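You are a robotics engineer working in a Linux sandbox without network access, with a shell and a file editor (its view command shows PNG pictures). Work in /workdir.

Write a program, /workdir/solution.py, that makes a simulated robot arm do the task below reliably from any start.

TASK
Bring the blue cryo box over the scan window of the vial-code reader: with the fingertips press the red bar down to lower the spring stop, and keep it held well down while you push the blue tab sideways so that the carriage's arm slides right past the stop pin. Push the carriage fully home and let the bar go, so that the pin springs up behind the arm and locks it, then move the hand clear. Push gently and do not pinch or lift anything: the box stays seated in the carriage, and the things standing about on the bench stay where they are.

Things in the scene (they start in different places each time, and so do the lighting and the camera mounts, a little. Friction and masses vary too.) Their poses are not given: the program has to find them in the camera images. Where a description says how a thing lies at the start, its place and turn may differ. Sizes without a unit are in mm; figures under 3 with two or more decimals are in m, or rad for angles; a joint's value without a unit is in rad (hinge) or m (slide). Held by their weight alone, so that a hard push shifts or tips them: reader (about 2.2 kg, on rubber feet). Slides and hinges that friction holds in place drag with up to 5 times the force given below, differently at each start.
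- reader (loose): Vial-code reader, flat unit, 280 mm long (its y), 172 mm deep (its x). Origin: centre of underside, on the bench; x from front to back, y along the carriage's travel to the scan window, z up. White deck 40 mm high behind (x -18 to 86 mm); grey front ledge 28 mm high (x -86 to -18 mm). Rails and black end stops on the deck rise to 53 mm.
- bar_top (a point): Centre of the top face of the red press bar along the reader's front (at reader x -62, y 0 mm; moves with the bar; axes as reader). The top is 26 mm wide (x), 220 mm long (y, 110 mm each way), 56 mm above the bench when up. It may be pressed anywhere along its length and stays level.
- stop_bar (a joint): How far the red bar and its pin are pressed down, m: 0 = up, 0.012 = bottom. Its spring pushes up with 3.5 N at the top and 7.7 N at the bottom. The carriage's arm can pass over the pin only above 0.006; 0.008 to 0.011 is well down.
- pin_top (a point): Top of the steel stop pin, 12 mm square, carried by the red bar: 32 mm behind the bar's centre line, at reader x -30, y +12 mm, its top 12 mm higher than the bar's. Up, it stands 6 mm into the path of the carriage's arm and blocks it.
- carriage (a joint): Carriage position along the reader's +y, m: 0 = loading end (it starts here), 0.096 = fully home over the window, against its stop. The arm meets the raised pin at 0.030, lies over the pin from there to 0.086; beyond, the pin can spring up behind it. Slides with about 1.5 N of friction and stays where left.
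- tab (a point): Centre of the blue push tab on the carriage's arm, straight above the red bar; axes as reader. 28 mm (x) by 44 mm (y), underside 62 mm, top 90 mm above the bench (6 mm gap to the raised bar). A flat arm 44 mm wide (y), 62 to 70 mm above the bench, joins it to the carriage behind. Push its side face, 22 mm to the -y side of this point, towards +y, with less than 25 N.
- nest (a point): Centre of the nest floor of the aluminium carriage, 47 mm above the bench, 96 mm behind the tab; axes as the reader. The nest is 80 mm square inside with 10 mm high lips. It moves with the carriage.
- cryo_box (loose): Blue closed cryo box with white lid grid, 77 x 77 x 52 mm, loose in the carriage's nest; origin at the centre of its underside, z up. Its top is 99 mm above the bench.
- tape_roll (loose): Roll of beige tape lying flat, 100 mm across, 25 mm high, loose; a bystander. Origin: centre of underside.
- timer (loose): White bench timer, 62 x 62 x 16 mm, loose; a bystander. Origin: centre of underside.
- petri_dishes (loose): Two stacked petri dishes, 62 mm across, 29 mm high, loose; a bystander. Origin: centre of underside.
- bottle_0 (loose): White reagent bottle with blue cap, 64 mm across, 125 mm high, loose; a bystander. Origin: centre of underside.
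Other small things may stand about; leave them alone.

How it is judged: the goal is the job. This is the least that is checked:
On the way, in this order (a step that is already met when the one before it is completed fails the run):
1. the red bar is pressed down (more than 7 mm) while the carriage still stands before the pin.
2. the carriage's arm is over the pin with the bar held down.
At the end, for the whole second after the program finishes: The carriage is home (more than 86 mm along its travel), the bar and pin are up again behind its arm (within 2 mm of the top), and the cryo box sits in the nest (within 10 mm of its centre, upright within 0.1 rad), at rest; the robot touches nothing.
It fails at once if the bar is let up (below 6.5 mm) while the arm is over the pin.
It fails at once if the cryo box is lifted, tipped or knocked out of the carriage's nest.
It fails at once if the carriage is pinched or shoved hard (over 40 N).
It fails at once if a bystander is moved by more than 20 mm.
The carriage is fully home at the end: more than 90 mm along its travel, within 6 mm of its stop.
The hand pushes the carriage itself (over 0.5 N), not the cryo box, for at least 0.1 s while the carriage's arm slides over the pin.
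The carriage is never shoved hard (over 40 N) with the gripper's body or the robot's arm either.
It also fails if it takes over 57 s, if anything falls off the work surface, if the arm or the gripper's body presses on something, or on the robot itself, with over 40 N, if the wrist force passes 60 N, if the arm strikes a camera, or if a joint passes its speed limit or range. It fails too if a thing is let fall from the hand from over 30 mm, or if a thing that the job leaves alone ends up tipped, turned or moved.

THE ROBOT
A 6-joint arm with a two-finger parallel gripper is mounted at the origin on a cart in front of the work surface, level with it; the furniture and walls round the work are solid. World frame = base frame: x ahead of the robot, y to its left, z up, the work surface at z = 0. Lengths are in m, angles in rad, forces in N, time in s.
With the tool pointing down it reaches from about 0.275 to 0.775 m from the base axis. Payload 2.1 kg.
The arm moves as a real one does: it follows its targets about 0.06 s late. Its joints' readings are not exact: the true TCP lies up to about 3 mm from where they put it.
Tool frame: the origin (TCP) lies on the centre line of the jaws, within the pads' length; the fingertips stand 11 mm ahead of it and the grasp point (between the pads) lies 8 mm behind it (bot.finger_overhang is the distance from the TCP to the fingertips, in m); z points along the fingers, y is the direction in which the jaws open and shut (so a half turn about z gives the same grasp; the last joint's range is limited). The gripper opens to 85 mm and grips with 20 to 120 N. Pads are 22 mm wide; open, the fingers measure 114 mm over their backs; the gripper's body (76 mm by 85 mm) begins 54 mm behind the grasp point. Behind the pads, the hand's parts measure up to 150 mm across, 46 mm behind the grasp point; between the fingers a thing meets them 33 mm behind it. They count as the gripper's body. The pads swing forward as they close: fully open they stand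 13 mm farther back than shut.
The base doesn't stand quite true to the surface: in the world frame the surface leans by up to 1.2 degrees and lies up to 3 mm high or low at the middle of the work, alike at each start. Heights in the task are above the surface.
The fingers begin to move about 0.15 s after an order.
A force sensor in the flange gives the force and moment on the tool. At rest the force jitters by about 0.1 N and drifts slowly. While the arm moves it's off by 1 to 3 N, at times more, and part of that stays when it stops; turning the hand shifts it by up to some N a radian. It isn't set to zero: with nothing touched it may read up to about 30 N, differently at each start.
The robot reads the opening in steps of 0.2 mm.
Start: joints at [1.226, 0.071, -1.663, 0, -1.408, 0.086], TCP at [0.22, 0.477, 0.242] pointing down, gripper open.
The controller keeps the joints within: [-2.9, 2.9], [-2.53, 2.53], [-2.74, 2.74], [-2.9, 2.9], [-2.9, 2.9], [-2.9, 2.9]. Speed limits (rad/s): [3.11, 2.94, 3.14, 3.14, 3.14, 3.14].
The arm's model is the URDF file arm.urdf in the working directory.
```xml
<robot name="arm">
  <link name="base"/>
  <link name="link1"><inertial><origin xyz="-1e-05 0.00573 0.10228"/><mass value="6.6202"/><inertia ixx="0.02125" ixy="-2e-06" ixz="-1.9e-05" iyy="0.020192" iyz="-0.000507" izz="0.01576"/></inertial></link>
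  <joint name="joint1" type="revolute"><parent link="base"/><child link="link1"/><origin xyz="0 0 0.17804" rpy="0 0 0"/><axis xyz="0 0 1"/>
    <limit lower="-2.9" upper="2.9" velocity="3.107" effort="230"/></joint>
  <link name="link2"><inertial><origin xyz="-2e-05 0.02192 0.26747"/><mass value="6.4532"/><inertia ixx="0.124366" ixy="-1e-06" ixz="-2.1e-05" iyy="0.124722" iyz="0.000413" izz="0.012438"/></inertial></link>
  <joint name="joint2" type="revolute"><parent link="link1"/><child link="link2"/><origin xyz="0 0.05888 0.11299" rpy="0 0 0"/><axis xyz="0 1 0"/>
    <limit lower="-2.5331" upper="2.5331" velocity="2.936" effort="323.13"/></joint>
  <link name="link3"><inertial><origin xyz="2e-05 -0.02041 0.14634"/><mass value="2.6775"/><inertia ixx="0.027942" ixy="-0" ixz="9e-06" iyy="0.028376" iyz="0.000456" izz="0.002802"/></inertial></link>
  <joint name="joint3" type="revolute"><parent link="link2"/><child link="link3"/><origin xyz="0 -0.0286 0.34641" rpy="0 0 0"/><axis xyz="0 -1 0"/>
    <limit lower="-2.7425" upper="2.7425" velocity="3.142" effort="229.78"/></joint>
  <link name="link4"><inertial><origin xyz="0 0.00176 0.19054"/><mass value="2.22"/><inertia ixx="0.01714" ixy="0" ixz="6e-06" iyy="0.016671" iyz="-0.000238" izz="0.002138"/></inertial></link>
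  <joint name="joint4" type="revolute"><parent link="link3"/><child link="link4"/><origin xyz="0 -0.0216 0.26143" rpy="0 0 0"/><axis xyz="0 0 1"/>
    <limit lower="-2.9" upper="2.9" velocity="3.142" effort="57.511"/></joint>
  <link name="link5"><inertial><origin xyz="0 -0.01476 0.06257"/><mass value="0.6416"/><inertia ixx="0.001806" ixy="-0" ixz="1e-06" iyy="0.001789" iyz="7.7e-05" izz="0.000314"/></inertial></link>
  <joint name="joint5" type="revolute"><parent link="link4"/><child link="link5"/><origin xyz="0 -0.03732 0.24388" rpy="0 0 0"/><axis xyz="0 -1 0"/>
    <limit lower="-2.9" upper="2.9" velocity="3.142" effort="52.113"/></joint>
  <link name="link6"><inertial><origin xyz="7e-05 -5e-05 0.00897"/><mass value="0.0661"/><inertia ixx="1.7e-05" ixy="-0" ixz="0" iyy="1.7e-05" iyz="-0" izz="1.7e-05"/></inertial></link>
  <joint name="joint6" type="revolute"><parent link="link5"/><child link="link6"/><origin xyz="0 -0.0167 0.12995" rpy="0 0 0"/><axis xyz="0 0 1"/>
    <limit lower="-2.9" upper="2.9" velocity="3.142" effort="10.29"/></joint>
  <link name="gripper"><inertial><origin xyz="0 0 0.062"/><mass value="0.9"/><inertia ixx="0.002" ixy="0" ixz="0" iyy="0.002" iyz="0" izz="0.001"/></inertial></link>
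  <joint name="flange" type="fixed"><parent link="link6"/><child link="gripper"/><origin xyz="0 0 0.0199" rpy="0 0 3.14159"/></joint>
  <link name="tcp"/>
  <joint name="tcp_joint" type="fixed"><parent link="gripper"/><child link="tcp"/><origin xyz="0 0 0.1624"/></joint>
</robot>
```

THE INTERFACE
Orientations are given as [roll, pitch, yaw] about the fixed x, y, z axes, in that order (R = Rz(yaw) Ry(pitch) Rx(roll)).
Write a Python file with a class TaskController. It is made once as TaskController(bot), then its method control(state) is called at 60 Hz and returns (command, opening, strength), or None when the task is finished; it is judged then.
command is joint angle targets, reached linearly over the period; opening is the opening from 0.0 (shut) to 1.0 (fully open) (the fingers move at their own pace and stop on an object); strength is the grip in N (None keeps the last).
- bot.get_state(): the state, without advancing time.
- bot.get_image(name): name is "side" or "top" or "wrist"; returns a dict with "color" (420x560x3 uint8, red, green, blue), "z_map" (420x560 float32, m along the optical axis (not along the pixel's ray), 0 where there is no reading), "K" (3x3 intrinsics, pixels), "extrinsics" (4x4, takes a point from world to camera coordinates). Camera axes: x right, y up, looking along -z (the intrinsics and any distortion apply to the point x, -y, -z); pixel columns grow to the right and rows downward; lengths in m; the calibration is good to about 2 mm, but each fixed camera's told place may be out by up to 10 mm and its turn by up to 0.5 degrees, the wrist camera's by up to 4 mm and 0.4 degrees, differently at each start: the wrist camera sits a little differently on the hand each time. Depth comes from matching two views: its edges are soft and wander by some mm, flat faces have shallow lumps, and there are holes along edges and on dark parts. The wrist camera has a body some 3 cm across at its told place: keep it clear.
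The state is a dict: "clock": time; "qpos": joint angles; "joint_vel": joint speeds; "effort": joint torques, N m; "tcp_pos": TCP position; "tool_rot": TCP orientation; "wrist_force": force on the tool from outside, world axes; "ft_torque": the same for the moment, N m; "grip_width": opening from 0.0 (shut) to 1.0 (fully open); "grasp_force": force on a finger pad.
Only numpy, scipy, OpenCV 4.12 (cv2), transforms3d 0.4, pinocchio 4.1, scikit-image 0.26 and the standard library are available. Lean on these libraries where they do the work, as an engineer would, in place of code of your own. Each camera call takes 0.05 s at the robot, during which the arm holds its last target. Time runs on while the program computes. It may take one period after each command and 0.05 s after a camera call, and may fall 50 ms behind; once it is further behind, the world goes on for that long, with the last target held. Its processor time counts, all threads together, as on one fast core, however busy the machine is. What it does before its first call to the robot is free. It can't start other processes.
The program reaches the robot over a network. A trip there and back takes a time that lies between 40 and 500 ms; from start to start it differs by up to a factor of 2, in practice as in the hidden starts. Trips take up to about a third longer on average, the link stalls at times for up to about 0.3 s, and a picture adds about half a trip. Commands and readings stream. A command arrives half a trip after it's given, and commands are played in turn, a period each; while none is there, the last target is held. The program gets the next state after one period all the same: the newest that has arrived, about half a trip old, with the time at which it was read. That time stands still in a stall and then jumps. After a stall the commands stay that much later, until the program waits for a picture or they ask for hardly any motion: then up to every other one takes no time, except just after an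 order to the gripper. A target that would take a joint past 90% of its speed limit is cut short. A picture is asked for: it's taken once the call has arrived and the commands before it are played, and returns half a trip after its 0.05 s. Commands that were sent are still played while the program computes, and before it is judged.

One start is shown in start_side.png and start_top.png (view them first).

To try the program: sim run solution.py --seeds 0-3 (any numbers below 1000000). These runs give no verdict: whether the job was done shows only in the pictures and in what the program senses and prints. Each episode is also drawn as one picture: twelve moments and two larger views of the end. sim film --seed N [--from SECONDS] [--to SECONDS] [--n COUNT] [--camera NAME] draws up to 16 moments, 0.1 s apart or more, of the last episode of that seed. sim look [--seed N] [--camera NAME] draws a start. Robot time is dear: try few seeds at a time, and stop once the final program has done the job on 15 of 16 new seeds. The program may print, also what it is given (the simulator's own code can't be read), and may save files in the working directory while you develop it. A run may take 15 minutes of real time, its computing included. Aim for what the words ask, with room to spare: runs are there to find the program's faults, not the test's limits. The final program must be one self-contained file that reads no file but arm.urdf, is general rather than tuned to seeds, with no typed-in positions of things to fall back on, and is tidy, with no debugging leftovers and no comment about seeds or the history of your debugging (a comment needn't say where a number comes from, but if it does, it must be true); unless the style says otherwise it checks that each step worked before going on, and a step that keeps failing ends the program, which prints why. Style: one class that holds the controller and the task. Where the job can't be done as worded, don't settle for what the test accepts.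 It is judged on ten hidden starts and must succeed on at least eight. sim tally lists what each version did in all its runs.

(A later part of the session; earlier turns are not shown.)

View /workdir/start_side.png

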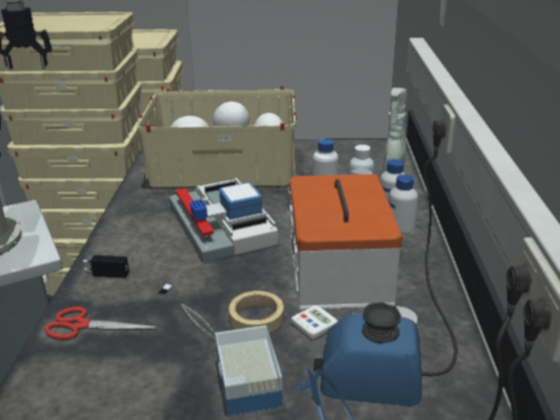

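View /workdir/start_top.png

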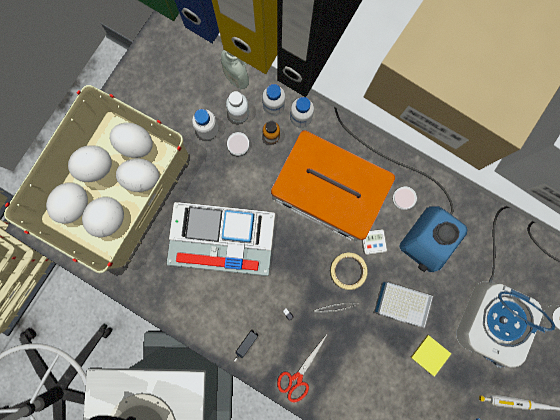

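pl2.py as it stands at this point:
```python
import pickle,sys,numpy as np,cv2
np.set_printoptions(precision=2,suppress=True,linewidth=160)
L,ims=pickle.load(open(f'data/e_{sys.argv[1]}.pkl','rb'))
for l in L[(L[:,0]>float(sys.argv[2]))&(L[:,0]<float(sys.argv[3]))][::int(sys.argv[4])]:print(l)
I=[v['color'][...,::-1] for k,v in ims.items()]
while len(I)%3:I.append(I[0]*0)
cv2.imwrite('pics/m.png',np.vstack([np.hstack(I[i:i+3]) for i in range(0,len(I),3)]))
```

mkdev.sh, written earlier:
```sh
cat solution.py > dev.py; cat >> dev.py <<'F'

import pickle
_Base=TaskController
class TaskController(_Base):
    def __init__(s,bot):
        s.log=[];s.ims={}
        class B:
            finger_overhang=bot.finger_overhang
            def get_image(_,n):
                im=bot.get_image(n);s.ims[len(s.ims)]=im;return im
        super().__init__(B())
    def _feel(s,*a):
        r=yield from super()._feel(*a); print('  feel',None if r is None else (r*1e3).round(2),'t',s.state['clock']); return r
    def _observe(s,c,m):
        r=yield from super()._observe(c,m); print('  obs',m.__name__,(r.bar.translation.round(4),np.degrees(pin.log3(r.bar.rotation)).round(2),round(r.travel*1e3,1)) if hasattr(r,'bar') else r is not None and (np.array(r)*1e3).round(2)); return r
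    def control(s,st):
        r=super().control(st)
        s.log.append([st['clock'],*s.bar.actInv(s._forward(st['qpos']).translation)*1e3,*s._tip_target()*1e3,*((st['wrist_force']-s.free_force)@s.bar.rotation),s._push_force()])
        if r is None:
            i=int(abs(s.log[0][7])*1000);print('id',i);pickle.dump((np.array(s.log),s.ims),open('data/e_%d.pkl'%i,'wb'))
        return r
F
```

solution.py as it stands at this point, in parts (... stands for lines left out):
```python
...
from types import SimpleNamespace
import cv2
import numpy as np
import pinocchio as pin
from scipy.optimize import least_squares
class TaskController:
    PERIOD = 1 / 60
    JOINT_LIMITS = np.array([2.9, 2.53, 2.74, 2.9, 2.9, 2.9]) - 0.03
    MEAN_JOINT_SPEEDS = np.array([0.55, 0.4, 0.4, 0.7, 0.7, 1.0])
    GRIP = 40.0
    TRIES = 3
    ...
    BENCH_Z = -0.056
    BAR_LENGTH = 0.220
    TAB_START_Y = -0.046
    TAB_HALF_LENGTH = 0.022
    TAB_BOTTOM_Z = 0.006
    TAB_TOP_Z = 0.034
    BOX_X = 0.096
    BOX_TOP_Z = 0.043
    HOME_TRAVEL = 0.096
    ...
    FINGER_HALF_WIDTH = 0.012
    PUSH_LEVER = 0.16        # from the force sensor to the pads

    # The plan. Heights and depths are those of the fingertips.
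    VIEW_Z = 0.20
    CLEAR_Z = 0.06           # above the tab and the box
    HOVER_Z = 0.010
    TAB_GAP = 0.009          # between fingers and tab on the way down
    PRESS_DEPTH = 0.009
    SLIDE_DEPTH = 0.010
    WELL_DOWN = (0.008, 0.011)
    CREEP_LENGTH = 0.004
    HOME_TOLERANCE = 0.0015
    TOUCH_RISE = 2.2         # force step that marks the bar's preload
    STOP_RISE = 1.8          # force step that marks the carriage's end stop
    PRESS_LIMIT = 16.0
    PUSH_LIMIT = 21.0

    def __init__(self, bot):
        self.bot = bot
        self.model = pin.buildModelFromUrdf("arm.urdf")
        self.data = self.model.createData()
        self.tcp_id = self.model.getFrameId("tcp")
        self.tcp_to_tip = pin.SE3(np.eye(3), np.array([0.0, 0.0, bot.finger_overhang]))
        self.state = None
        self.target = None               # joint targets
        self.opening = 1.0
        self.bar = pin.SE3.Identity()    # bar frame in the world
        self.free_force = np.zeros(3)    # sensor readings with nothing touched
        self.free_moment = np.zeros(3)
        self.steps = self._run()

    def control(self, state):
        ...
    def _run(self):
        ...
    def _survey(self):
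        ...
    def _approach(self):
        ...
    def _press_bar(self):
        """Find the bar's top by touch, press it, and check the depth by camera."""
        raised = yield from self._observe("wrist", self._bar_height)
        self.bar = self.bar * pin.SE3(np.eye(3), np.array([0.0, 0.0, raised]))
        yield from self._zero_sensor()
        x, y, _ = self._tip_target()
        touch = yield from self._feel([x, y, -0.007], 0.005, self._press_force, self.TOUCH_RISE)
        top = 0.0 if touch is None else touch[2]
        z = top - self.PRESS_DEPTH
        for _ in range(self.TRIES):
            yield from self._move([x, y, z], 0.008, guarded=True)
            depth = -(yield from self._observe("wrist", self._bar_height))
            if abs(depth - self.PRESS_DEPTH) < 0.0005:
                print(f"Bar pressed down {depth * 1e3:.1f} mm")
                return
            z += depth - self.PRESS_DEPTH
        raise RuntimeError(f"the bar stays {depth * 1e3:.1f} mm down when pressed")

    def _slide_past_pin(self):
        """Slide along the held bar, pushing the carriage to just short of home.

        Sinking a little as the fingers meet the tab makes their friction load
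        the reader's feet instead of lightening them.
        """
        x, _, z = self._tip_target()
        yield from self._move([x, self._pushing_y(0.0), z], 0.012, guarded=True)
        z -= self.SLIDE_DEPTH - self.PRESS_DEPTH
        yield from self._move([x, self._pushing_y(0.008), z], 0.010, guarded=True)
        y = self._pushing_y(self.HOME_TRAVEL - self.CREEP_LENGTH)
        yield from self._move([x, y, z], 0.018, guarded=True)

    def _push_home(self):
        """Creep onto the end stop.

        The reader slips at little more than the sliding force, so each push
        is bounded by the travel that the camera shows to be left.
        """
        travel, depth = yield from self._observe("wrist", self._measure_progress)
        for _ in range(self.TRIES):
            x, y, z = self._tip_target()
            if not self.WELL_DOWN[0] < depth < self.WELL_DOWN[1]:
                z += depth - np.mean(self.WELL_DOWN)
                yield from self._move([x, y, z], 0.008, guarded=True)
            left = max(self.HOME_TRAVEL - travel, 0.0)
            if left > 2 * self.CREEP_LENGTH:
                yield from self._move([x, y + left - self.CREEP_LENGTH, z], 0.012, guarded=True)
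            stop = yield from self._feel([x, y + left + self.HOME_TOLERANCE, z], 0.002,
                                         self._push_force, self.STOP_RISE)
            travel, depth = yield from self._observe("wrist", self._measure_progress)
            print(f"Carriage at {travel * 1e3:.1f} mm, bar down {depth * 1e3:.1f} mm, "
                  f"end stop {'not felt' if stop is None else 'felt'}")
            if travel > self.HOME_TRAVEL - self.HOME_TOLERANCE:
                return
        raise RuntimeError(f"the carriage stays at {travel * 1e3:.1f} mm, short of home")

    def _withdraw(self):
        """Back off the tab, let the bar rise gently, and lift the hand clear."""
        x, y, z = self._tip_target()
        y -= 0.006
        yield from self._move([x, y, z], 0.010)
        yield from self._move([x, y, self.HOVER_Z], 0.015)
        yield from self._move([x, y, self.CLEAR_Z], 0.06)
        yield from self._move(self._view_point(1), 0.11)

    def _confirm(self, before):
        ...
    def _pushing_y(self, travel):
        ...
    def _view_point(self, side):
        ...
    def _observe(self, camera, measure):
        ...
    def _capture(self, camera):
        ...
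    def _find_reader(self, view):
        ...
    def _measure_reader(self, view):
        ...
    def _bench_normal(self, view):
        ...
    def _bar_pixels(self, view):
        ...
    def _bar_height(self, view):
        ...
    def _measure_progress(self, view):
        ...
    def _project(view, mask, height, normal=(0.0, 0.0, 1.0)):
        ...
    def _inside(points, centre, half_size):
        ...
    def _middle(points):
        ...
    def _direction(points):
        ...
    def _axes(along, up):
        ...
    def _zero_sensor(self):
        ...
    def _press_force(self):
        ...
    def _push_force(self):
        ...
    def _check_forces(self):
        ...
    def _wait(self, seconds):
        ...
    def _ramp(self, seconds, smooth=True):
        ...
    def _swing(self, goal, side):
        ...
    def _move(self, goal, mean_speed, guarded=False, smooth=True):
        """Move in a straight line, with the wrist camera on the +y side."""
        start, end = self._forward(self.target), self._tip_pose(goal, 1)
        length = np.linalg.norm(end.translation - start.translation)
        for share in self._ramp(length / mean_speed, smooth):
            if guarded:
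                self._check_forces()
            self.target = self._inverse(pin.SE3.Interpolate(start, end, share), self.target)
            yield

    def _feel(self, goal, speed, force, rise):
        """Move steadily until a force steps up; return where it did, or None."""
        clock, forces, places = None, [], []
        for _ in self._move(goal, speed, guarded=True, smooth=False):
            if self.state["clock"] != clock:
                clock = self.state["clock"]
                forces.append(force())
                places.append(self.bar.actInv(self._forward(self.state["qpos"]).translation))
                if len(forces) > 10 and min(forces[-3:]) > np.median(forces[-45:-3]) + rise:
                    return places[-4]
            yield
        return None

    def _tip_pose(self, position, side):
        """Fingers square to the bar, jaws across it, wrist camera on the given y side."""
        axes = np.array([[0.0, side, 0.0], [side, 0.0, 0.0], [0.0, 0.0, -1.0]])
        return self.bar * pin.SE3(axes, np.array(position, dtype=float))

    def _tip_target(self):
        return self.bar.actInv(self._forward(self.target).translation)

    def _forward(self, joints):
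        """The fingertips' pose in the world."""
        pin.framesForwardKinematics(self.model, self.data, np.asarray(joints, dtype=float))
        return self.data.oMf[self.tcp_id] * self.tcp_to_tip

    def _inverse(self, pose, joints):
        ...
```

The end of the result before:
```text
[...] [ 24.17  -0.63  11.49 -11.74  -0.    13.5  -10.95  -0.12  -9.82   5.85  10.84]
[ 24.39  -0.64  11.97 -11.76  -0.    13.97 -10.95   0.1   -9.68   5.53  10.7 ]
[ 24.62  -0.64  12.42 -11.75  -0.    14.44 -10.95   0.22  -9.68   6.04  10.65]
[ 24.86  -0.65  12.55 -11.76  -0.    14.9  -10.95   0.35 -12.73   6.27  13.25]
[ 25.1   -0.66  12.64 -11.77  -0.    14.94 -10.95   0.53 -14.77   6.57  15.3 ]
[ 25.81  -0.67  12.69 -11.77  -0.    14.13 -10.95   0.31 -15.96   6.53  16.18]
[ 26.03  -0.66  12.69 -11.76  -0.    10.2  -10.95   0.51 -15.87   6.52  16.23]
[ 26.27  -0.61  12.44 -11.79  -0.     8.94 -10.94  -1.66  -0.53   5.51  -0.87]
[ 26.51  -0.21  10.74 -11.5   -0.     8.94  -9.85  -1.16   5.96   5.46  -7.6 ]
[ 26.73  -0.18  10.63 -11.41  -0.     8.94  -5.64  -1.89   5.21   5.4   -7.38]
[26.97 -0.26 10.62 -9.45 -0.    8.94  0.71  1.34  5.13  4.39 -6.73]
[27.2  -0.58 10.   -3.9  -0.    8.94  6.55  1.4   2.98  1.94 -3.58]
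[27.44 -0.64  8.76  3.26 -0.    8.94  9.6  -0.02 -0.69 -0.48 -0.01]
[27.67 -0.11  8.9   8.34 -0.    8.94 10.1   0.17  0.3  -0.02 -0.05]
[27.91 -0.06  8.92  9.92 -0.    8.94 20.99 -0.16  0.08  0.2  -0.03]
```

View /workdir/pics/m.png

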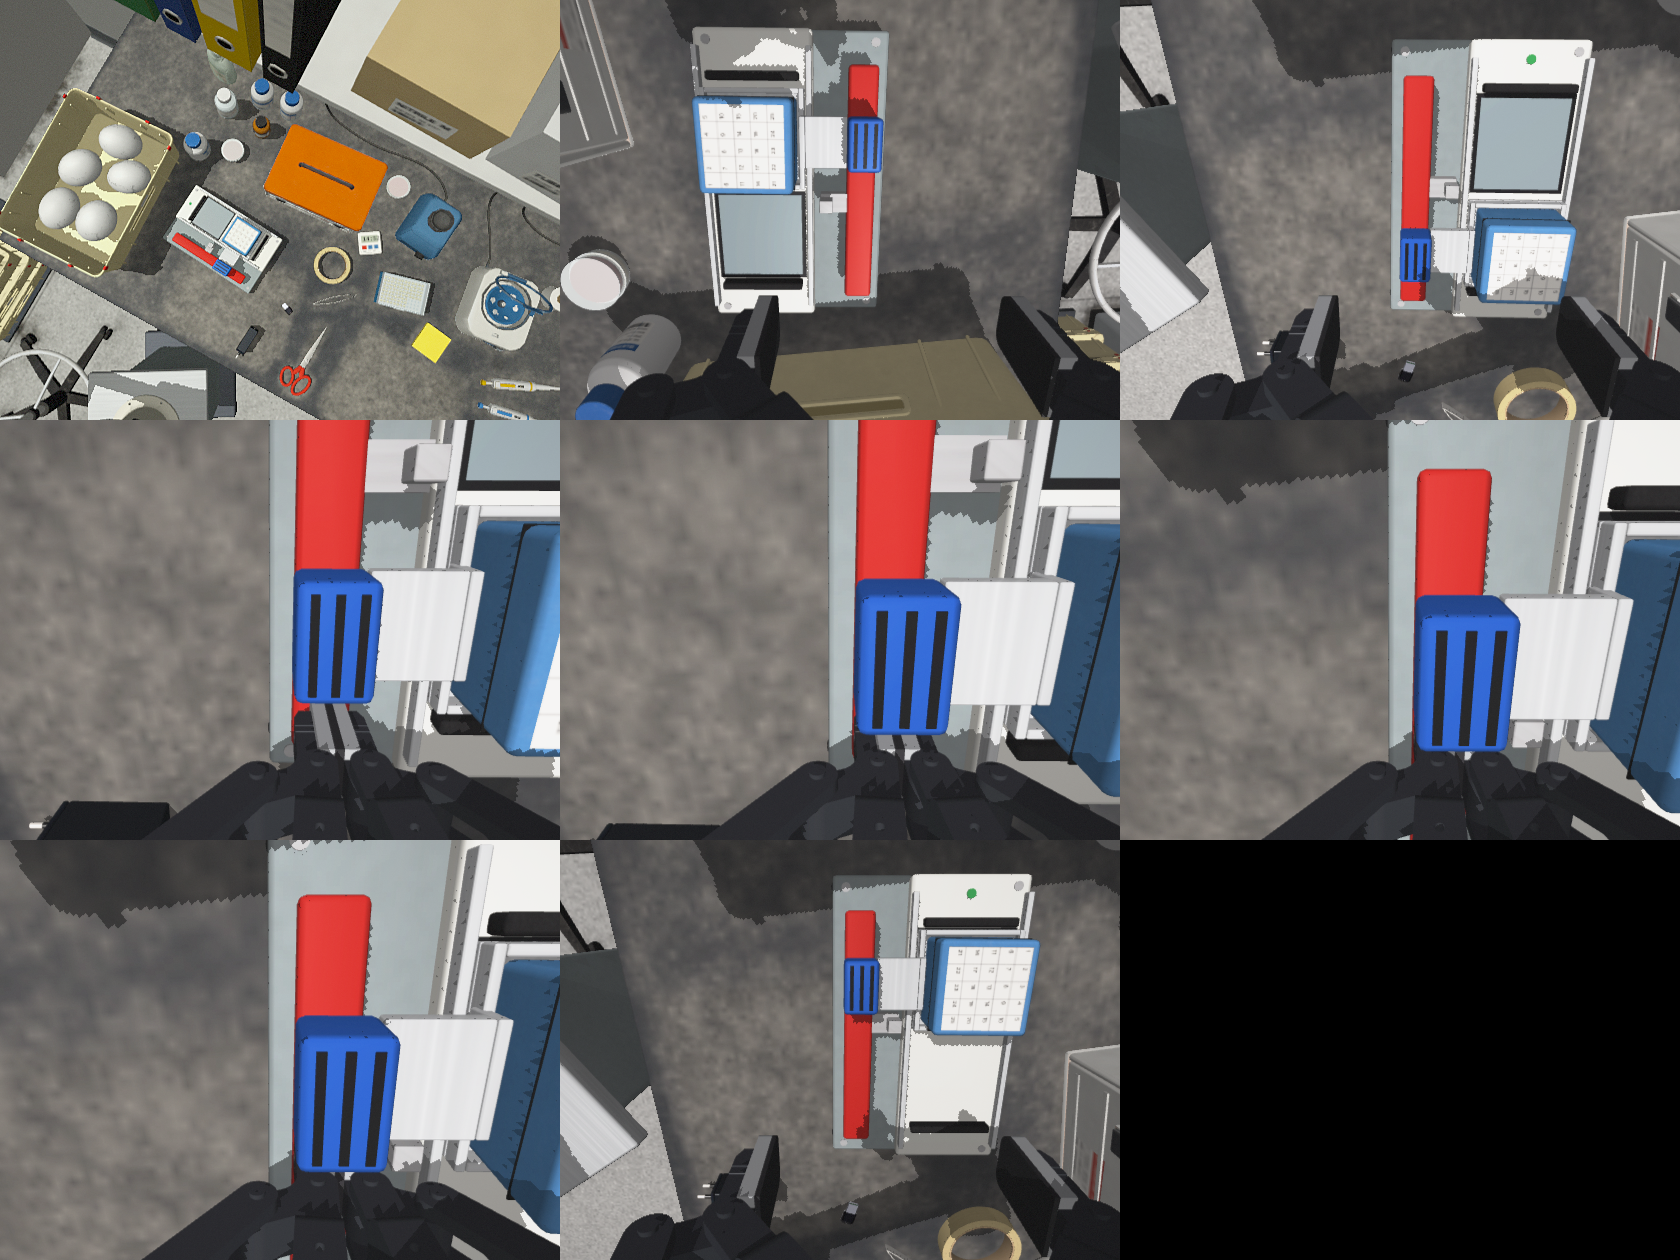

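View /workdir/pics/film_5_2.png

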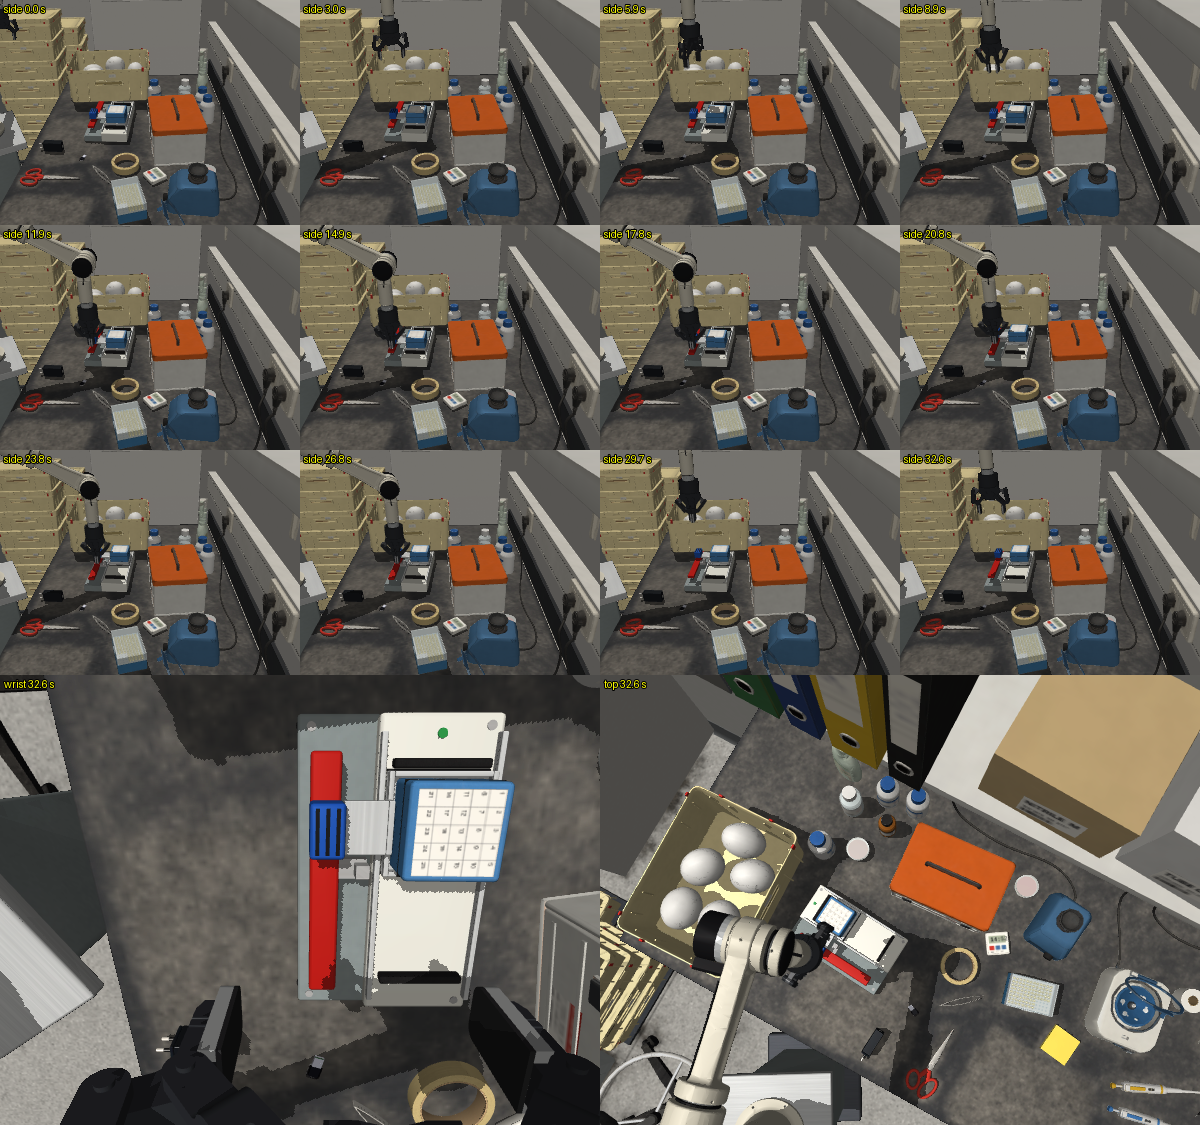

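```bash
cd /workdir; python - <<'E'
s=open('solution.py').read()
def rep(a,b):
    global s
    assert s.count(a)==1,a
    s=s.replace(a,b)
rep("    SLIDE_DEPTH = 0.010\n","    SLIDE_DEPTH = 0.0095\n")
rep("    WELL_DOWN = (0.008, 0.011)\n","    DEPTH_TOLERANCE = 0.0005\n")
rep("PRESS_DEPTH) < 0.0005","PRESS_DEPTH) < self.DEPTH_TOLERANCE")
rep("""            if not self.WELL_DOWN[0] < depth < self.WELL_DOWN[1]:
                z += depth - np.mean(self.WELL_DOWN)
""","""            if abs(depth - self.SLIDE_DEPTH) > 2 * self.DEPTH_TOLERANCE:
                z += depth - self.SLIDE_DEPTH
""")
rep("    PUSH_LIMIT = 21.0\n","    PUSH_LIMIT = 21.0\n    TRIM_GAIN = 1.0          # per second; low because of the network's delay\n    TRIM_LIMIT = 0.002\n")
rep("        self.steps = self._run()","        self.holding = False             # whether the bar is being held down\n        self.trim = 0.0                  # height correction for the arm's flex\n        self.steps = self._run()")
rep("""        Sinking a little as the fingers meet the tab makes their friction load
        the reader's feet instead of lightening them.
        \"\"\"
""","""        The fingers sink a little as they meet the tab, so that their friction
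        does not pull it upwards and lighten the reader's feet.
        \"\"\"
        self.holding = True
""")
rep("        x, y, z = self._tip_target()\n        y -= 0.006","        self.holding = False\n        x, y, z = self._tip_target()\n        y -= 0.006")
rep("start, end = self._forward(self.target), self._tip_pose(goal, 1)","start = self._raised(self._forward(self.target), -self.trim)\n        end = self._tip_pose(goal, 1)")
rep("""            self.target = self._inverse(pin.SE3.Interpolate(start, end, share), self.target)
            yield
""","""            pose = pin.SE3.Interpolate(start, end, share)
            if self.holding:
                self._update_trim(pose)
            self.target = self._inverse(self._raised(pose, self.trim), self.target)
            yield

    def _update_trim(self, pose):
        \"\"\"Integrate away the height error from the arm flexing under a sideways load.\"\"\"
        error = self.bar.actInv(pose.translation)[2] - self._tip_position()[2]
        self.trim = np.clip(self.trim + self.TRIM_GAIN * self.PERIOD * error,
                            -self.TRIM_LIMIT, self.TRIM_LIMIT)
""")
rep("""places.append(self.bar.actInv(self._forward(self.state["qpos"]).translation))""","places.append(self._tip_position())")
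rep("""    def _tip_target(self):
        return self.bar.actInv(self._forward(self.target).translation)
""","""    def _raised(self, pose, height):
        return pin.SE3(pose.rotation, pose.translation + height * self.bar.rotation[:, 2])

    def _tip_target(self):
        return self.bar.actInv(self._forward(self.target).translation) - [0.0, 0.0, self.trim]

    def _tip_position(self):
        return self.bar.actInv(self._forward(self.state["qpos"]).translation)
""")
rep("""        raised = yield from self._observe("wrist", self._bar_height)
        self.bar = self.bar * pin.SE3(np.eye(3), np.array([0.0, 0.0, raised]))
""","""        height = yield from self._observe("wrist", self._bar_height)
        self.bar = self._raised(self.bar, height)
""")
open('solution.py','w').write(s)
m=open('mkdev.sh').read()
m=m.replace("            i=int(","            L=np.array(s.log);k=(L[:,2]>-60)&(L[:,2]<8)&(L[:,3]<-4)&(L[:,10]>3)\n            if k.any():print('  slide z',L[k,3].min().round(2),L[k,3].max().round(2),'push',np.median(L[k,10]).round(1),'fz',np.median(L[k,9]).round(1))\n            i=int(")
open('mkdev.sh','w').write(m)
E
sh mkdev.sh; sim run dev.py --seeds 3-8
```

```text
seed 3: ran (34.03 s)
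  peaks (forces smoothed over 0.04 s; joint_speed as a share of its limit): {'wrist_N': 16.09, 'joint_speed': 0.58}
  printed:
      obs _find_reader False
      obs _measure_reader (array([ 0.484 , -0.187 ,  0.0577]), array([  0.89,  -1.58, -23.59]), np.float64(0.6))
      obs _measure_reader (array([ 0.4846, -0.1853,  0.0575]), array([  0.85,  -1.1 , -23.66]), np.float64(0.1))
      obs _bar_height -0.13
      feel [ 1.000e-02 -8.899e+01 -3.170e+00] t 15.1583
      obs _bar_height -8.95
    Bar pressed down 9.0 mm
      obs _measure_progress [92.2   9.68]
      feel None t 26.3083
      obs _measure_progress [95.46  9.35]
    Carriage at 95.5 mm, bar down 9.3 mm, end stop not felt
      obs _measure_reader (array([ 0.4852, -0.1835,  0.0577]), array([  0.84,  -1.1 , -23.83]), np.float64(95.0))
    Done: carriage locked at 95.0 mm, bar up, box seated; reader moved 2.0 mm, turned -0.2 deg
      slide z -13.06 -12.78 push 14.5 fz 4.9
    id 2526
seed 4: ran (31.32 s)
  peaks (forces smoothed over 0.04 s; joint_speed as a share of its limit): {'wrist_N': 14.16, 'joint_speed': 0.58}
  printed:
      obs _find_reader False
      obs _measure_reader (array([ 0.489 , -0.1764,  0.0524]), array([  1.04,  -1.4 , -34.35]), np.float64(0.5))
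      obs _measure_reader (array([ 0.4904, -0.1753,  0.0522]), array([  0.98,  -1.08, -34.36]), np.float64(-0.1))
      obs _bar_height 0.36
      feel [ 1.000e-02 -8.898e+01  1.910e+00] t 13.6833
      obs _bar_height -8.91
    Bar pressed down 8.9 mm
      obs _measure_progress [92.86  9.6 ]
      feel [-0.64 13.28 -7.59] t 24.0667
      obs _measure_progress [95.7   9.56]
    Carriage at 95.7 mm, bar down 9.6 mm, end stop felt
      obs _measure_reader (array([ 0.4911, -0.1748,  0.0522]), array([  0.97,  -1.09, -34.47]), np.float64(95.8))
    Done: carriage locked at 95.8 mm, bar up, box seated; reader moved 0.8 mm, turned -0.1 deg
      slide z -7.8 -7.67 push 11.7 fz 4.0
    id 6631
seed 5: ran (32.57 s)
  peaks (forces smoothed over 0.04 s; joint_speed as a share of its limit): {'wrist_N': 14.97, 'joint_speed': 0.59}
  printed:
      obs _find_reader False
      obs _measure_reader (array([ 0.4761, -0.1868,  0.0532]), array([  0.76,  -1.35, -18.31]), np.float64(1.0))
      obs _measure_reader (array([ 0.4814, -0.1807,  0.053 ]), array([  0.85,  -1.37, -18.38]), np.float64(-1.2))
      obs _bar_height 0.55
      feel [ 2.0e-02 -8.9e+01  4.4e-01] t 14.4083
      obs _bar_height -8.89
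    Bar pressed down 8.9 mm
      obs _measure_progress [92.84  9.65]
      feel [-0.21 13.37 -9.05] t 25.0
      obs _measure_progress [95.64  9.59]
    Carriage at 95.6 mm, bar down 9.6 mm, end stop felt
      obs _measure_reader (array([ 0.4816, -0.1805,  0.0533]), array([  0.85,  -1.37, -18.46]), np.float64(95.4))
    Done: carriage locked at 95.4 mm, bar up, box seated; reader moved 0.4 mm, turned -0.1 deg
      slide z -9.3 -9.14 push 13.2 fz 4.4
    id 894
seed 6: ran (33.11 s)
  peaks (forces smoothed over 0.04 s; joint_speed as a share of its limit): {'wrist_N': 15.91, 'joint_speed': 0.59}
  printed:
      obs _find_reader False
      obs _measure_reader (array([ 0.4417, -0.1113,  0.0589]), array([  0.94,  -1.49, -22.05]), np.float64(0.2))
      obs _measure_reader (array([ 0.4441, -0.1115,  0.0587]), array([  0.85,  -1.11, -22.11]), np.float64(0.8))
      obs _bar_height -0.14
      feel [  0.   -89.01  -4.46] t 14.8083
      obs _bar_height -8.95
    Bar pressed down 9.0 mm
      obs _measure_progress [93.11  9.59]
      feel None t 25.4333
      obs _measure_progress [95.88  9.54]
    Carriage at 95.9 mm, bar down 9.5 mm, end stop not felt
      obs _measure_reader (array([ 0.4444, -0.1104,  0.0589]), array([  0.87,  -1.11, -22.25]), np.float64(95.6))
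    Done: carriage locked at 95.6 mm, bar up, box seated; reader moved 1.1 mm, turned -0.1 deg
      slide z -14.33 -14.0 push 13.1 fz 4.0
    id 2380
seed 7: ran (33.98 s)
  peaks (forces smoothed over 0.04 s; joint_speed as a share of its limit): {'wrist_N': 16.6, 'joint_speed': 0.58}
  printed:
      obs _find_reader False
      obs _measure_reader (array([ 0.4772, -0.1672,  0.0563]), array([  1.21,  -1.29, -35.8 ]), np.float64(0.6))
      obs _measure_reader (array([ 0.4765, -0.1672,  0.0561]), array([  0.84,  -1.18, -35.72]), np.float64(0.3))
      obs _bar_height 0.27
      feel [  0.   -88.99  -2.04] t 15.1583
      obs _bar_height -8.89
    Bar pressed down 8.9 mm
      obs _measure_progress [92.76  9.55]
      feel None t 26.1667
      obs _measure_progress [95.82  9.48]
    Carriage at 95.8 mm, bar down 9.5 mm, end stop not felt
      obs _measure_reader (array([ 0.4772, -0.1661,  0.0563]), array([  0.84,  -1.19, -35.99]), np.float64(95.8))
    Done: carriage locked at 95.8 mm, bar up, box seated; reader moved 1.4 mm, turned -0.3 deg
      slide z -11.79 -11.65 push 14.1 fz 4.0
    id 1497
seed 8: ran (33.77 s)
  peaks (forces smoothed over 0.04 s; joint_speed as a share of its limit): {'wrist_N': 16.39, 'joint_speed': 0.59}
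  printed:
      obs _find_reader False
      obs _measure_reader (array([ 0.4335, -0.1404,  0.0555]), array([  1.03,  -1.12, -29.8 ]), np.float64(0.4))
      obs _measure_reader (array([ 0.4327, -0.1411,  0.0553]), array([  0.9 ,  -1.42, -29.89]), np.float64(0.1))
      obs _bar_height 0.62
      feel [ -0.   -88.99  -1.97] t 14.875
      obs _bar_height -8.76
    Bar pressed down 8.8 mm
      obs _measure_progress [92.3   9.43]
      feel None t 26.0
      obs _measure_progress [95.36  9.34]
    Carriage at 95.4 mm, bar down 9.3 mm, end stop not felt
      obs _measure_reader (array([ 0.4337, -0.1394,  0.0554]), array([  0.9 ,  -1.41, -30.13]), np.float64(95.5))
    Done: carriage locked at 95.5 mm, bar up, box seated; reader moved 2.0 mm, turned -0.2 deg
      slide z -11.87 -11.63 push 14.2 fz 4.1
    id 255
seed 3 drawn, picture: /workdir/pics/film_11_3.png
seed 4 drawn, picture: /workdir/pics/film_11_4.png
seed 5 drawn, picture: /workdir/pics/film_11_5.png
seed 6 drawn, picture: /workdir/pics/film_11_6.png
seed 7 drawn, picture: /workdir/pics/film_11_7.png
seed 8 drawn, picture: /workdir/pics/film_11_8.png
6 run
```

```bash
cd /workdir; python pl2.py 2526 16.5 27.5 16; echo; python pl2.py 255 16.3 27.3 16; echo; python pl2.py 6631 15 25.3 20
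```

```bash
cd /workdir; sim film --seed 3 --from 16 --to 27 --n 4 --camera side
```

```text
[ 16.77   0.02 -89.08 -12.18  -0.   -88.99 -12.17  -1.34  -0.34   6.92   0.12]
[ 17.03   0.02 -89.07 -12.19  -0.   -86.   -12.17  -1.34  -0.22   6.87   0.05]
[ 17.3    0.07 -88.14 -12.41  -0.   -80.73 -12.17  -0.16  -7.04   6.97   8.07]
[ 17.57   0.1  -83.12 -12.6   -0.   -79.87 -12.17   0.33 -13.85   4.86  14.61]
[ 17.83   0.09 -81.94 -12.58  -0.   -76.62 -12.38   0.63 -14.13   4.9   15.01]
[ 18.1    0.06 -79.79 -12.6   -0.   -72.52 -12.63   0.22 -14.67   5.63  15.07]
[ 18.36   0.08 -75.19 -12.72  -0.   -71.99 -12.67   0.72 -13.92   7.39  14.83]
[ 18.63   0.09 -74.09 -12.74  -0.   -71.64 -12.67   0.85 -15.07   6.96  15.16]
[ 18.89   0.09 -74.01 -12.75  -0.   -70.31 -12.67   0.66 -14.95   7.29  15.02]
[ 19.17   0.07 -72.85 -12.75  -0.   -67.58 -12.67   0.68 -14.74   6.58  14.73]
[ 19.43   0.06 -70.44 -12.76  -0.   -63.31 -12.67   0.25 -14.81   7.18  14.75]
[ 19.7    0.04 -66.48 -12.77  -0.   -57.5  -12.67   0.59 -13.66   6.78  14.56]
[ 19.97   0.01 -60.98 -12.8   -0.   -50.35 -12.67  -0.36 -13.66   6.55  14.54]
[ 20.23  -0.01 -54.04 -12.82  -0.   -42.17 -12.67  -0.39 -14.37   5.75  14.51]
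[ 20.5   -0.04 -46.04 -12.84  -0.   -33.37 -12.67   0.5  -13.77   4.76  14.39]
[ 20.76  -0.08 -37.6  -12.86  -0.   -24.39 -12.67   0.43 -14.71   4.57  14.56]
[ 21.02  -0.12 -28.6  -12.88  -0.   -15.71 -12.67   0.65 -13.55   4.    14.5 ]
[ 21.29  -0.15 -19.79 -12.91  -0.    -7.75 -12.67   0.82 -14.37   4.43  14.54]
[ 21.57  -0.22 -11.39 -12.97  -0.    -0.92 -12.67   0.5  -14.24   5.05  14.49]
[ 21.82  -0.35  -4.8  -13.01  -0.     4.52 -12.67   2.02 -13.81   6.21  14.87]
[ 22.1   -0.49   1.39 -13.04  -0.     8.41 -12.67   1.81 -13.75   4.58  14.32]
[ 22.37  -0.61   5.67 -12.98  -0.    10.76 -12.67   0.46 -13.44   5.13  14.28]
[ 22.63  -0.65   8.35 -12.9   -0.    11.8  -12.67   0.83 -13.78   3.79  14.32]
[ 22.89  -0.67   9.62 -12.81  -0.    12.   -12.67   0.34 -13.36   4.17  14.19]
[ 23.16  -0.67   9.78 -12.77  -0.    12.   -12.67   0.86 -14.12   3.82  15.2 ]
[ 23.86  -0.68   9.79 -12.78  -0.    12.4  -12.67   0.92 -13.49   3.73  14.94]
[ 24.12  -0.69  10.1  -12.75  -0.    12.94 -12.67   0.84 -13.58   3.86  14.57]
[ 24.39  -0.7   10.67 -12.73  -0.    13.48 -12.67   0.54 -13.28   3.78  14.85]
[ 24.66  -0.7   11.22 -12.7   -0.    14.01 -12.67   0.24 -13.62   3.71  14.72]
[ 24.93  -0.7   11.76 -12.67  -0.    14.55 -12.67   0.1  -13.82   4.42  14.64]
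[ 25.18  -0.68  12.3  -12.6   -0.    15.09 -12.67   0.03 -13.61   4.73  14.9 ]
[ 25.45  -0.68  12.84 -12.58  -0.    15.62 -12.67  -0.06 -13.8    4.47  14.83]
[ 25.73  -0.69  13.38 -12.57  -0.    16.16 -12.67  -0.25 -13.65   4.04  14.32]
[ 25.99  -0.66  13.89 -12.52  -0.    16.7  -12.67   0.02 -12.95   3.29  14.06]
[ 26.26  -0.65  14.47 -12.5   -0.    17.23 -12.67   0.18 -12.82   3.49  14.02]
[ 26.52  -0.64  15.   -12.47  -0.    17.3  -12.67   0.19 -12.84   3.05  13.9 ]
[ 27.19  -0.63  15.2  -12.45  -0.    15.95 -12.67   0.3  -12.84   3.25  13.92]
[ 27.46  -0.63  15.15 -12.46  -0.    11.65 -12.67  -0.22  -9.54   3.56  10.24]

[ 16.46   0.02 -89.08 -11.02  -0.   -88.99 -10.97  -1.    -0.12   6.15   0.82]
[ 16.72   0.03 -89.07 -11.02  -0.   -86.14 -10.97  -0.97  -0.26   6.18   0.8 ]
[ 16.98   0.05 -88.3  -11.02  -0.   -80.88 -10.97  -0.31  -6.58   6.32   7.74]
[ 17.24   0.08 -83.43 -11.1   -0.   -79.92 -10.97  -0.68 -13.28   6.02  13.67]
[ 17.52   0.1  -81.55 -11.08  -0.   -76.93 -11.16  -0.28 -14.15   5.55  14.62]
[ 17.8    0.05 -79.91 -11.12  -0.   -72.66 -11.43  -0.02 -14.27   5.77  14.5 ]
[ 18.07   0.01 -77.34 -11.17  -0.   -72.   -11.47   0.08 -13.71   6.47  14.55]
[ 18.32  -0.02 -73.78 -11.44  -0.   -71.68 -11.47   0.92 -13.63   7.86  14.3 ]
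[ 18.6   -0.02 -73.59 -11.55  -0.   -70.43 -11.47   0.63 -13.86   7.97  14.43]
[ 18.86  -0.04 -72.7  -11.57  -0.   -67.8  -11.47   0.23 -14.14   8.23  14.64]
[ 19.12  -0.12 -70.59 -11.66  -0.   -63.62 -11.47   1.21 -14.81   8.24  14.64]
[ 19.39  -0.3  -66.76 -11.78  -0.   -57.9  -11.47   0.75 -14.2    8.48  14.72]
[ 19.67  -0.32 -61.27 -11.81  -0.   -50.83 -11.47  -0.11 -14.24   8.1   14.62]
[ 19.92  -0.34 -55.02 -11.83  -0.   -42.71 -11.47  -0.07 -14.15   7.41  14.4 ]
[ 20.19  -0.38 -47.03 -11.85  -0.   -33.93 -11.47   0.35 -14.03   6.32  14.19]
[ 20.45  -0.45 -38.69 -11.85  -0.   -24.95 -11.47   0.01 -14.33   4.95  14.21]
[ 20.73  -0.53 -29.46 -11.86  -0.   -16.23 -11.47   0.57 -13.82   4.06  14.12]
[ 20.99  -0.62 -20.62 -11.86  -0.    -8.22 -11.47   0.23 -14.42   4.4   14.26]
[ 21.27  -0.73 -12.12 -11.82  -0.    -1.3  -11.47   1.05 -14.48   2.83  14.17]
[ 21.52  -0.81  -5.08 -11.75  -0.     4.23 -11.47   0.5  -13.46   2.78  14.04]
[ 21.78  -0.84   0.72 -11.69  -0.     8.21 -11.47   0.25 -13.93   4.38  14.09]
[ 22.06  -0.88   5.34 -11.66  -0.    10.65 -11.47   0.09 -13.98   3.74  14.05]
[ 22.32  -0.91   8.23 -11.64  -0.    11.76 -11.47  -0.13 -13.68   4.06  13.92]
[ 22.59  -0.89   9.73 -11.54  -0.    12.   -11.47   0.2  -13.48   3.56  13.86]
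[ 22.85  -0.89  10.08 -11.51  -0.    12.   -11.47  -0.06 -14.01   3.88  14.4 ]
[ 23.58  -0.89  10.09 -11.51  -0.    12.37 -11.47  -0.18 -14.29   3.94  14.36]
[ 23.86  -0.89  10.3  -11.5   -0.    12.91 -11.47  -0.17 -13.78   3.68  14.24]
[ 24.12  -0.9   10.87 -11.5   -0.    13.44 -11.47   0.35 -13.94   4.02  14.27]
[ 24.38  -0.9   11.38 -11.5   -0.    13.98 -11.47  -0.03 -14.07   3.42  14.15]
[ 24.65  -0.9   11.94 -11.5   -0.    14.52 -11.47   0.55 -14.18   3.9   14.27]
[ 24.92  -0.9   12.44 -11.49  -0.    15.05 -11.47   0.41 -13.88   3.67  14.28]
[ 25.18  -0.91  12.99 -11.49  -0.    15.59 -11.47   0.59 -13.73   3.57  14.35]
[ 25.46  -0.9   13.56 -11.47  -0.    16.13 -11.47   0.12 -12.64   3.38  13.05]
[ 25.73  -0.89  14.12 -11.46  -0.    16.66 -11.47   0.34 -13.27   3.29  13.31]
[ 25.98  -0.87  14.65 -11.46  -0.    17.2  -11.47   0.56 -13.07   3.63  13.43]
[ 26.23  -0.87  15.16 -11.46  -0.    17.2  -11.47   0.41 -13.06   3.54  13.33]
[ 26.98  -0.87  15.29 -11.46  -0.    15.29 -11.47   0.59 -13.91   3.36  14.38]
[ 27.25  -0.83  15.17 -11.44  -0.    11.34 -11.47  -1.21  -7.37   5.5    6.85]

[ 15.24   0.03 -89.08  -7.1   -0.   -88.99  -7.09  -1.2   -0.5    5.94   0.5 ]
[ 15.58   0.04 -89.02  -7.09  -0.   -84.69  -7.09  -1.07  -3.9    6.16   4.65]
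[ 15.91  -0.35 -84.22  -7.46  -0.   -80.02  -7.09   0.91  -6.65   5.7    7.61]
[ 16.24  -0.37 -81.48  -7.52  -0.   -78.07  -7.21  -0.89 -12.21   6.09  12.49]
[ 16.57  -0.35 -78.76  -7.55  -0.   -72.66  -7.55  -0.5  -11.46   6.43  12.04]
[ 16.91  -0.32 -73.8   -7.71  -0.   -71.97  -7.59  -0.01 -12.39   7.32  12.06]
[ 17.25  -0.32 -73.54  -7.72  -0.   -71.21  -7.59  -0.16 -12.42   7.33  12.28]
[ 17.58  -0.31 -72.52  -7.7   -0.   -68.6   -7.59  -0.35 -11.44   6.8   11.87]
[ 17.91  -0.29 -69.63  -7.72  -0.   -63.62  -7.59  -0.62 -11.15   6.79  12.01]
[ 18.25  -0.3  -64.07  -7.74  -0.   -56.25  -7.59   0.33 -11.95   5.66  11.86]
[ 18.57  -0.31 -56.75  -7.75  -0.   -46.88  -7.59   0.06 -12.16   5.17  12.  ]
[ 18.91  -0.33 -46.88  -7.78  -0.   -36.16  -7.59   0.76 -11.71   5.1   11.77]
[ 19.25  -0.37 -35.76  -7.79  -0.   -24.95  -7.59   0.2  -11.2    4.11  11.8 ]
[ 19.58  -0.47 -24.56  -7.79  -0.   -14.15  -7.59   0.22 -10.96   3.95  11.65]
[ 19.92  -0.53 -13.93  -7.77  -0.    -4.61  -7.59  -0.2  -11.01   4.4   11.58]
[ 20.24  -0.57  -4.91  -7.74  -0.     2.99  -7.59   0.08 -11.07   3.59  11.6 ]
[ 20.58  -0.61   2.48  -7.72  -0.     8.21  -7.59   0.5  -11.39   3.92  11.5 ]
[ 20.92  -0.62   7.26  -7.69  -0.    11.04  -7.59  -0.29 -11.54   4.    11.52]
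[ 21.25  -0.63   9.69  -7.65  -0.    11.95  -7.59  -0.51 -11.47   4.45  11.63]
[ 21.58  -0.62  10.22  -7.63  -0.    12.    -7.59  -0.81 -11.89   4.07  12.31]
[ 22.26  -0.63  10.21  -7.64  -0.    12.37  -7.59  -0.29 -11.65   4.2   12.29]
[ 22.59  -0.63  10.72  -7.63  -0.    13.03  -7.59  -0.26 -11.66   3.86  11.95]
[ 22.93  -0.62  11.41  -7.61  -0.    13.7   -7.59   0.14 -11.55   3.51  11.9 ]
[ 23.27  -0.63  12.09  -7.61  -0.    14.37  -7.59  -0.04 -11.69   4.7   12.02]
[ 23.59  -0.63  12.75  -7.58  -0.    15.04  -7.59  -0.03 -11.59   4.45  11.89]
[ 23.93  -0.64  13.23  -7.59  -0.    15.7   -7.59  -0.09 -13.11   4.57  13.08]
[ 24.27  -0.63  13.74  -7.58  -0.    15.97  -7.59   0.1  -13.17   4.21  13.02]
[ 24.94  -0.63  13.91  -7.59  -0.    13.89  -7.59  -0.17 -12.9    4.29  13.02]
[25.28 -0.53 13.57 -7.54 -0.    9.97 -7.59 -2.49  3.72  4.5  -5.12]
```

```text
picture: /workdir/pics/part_0_3.png
```

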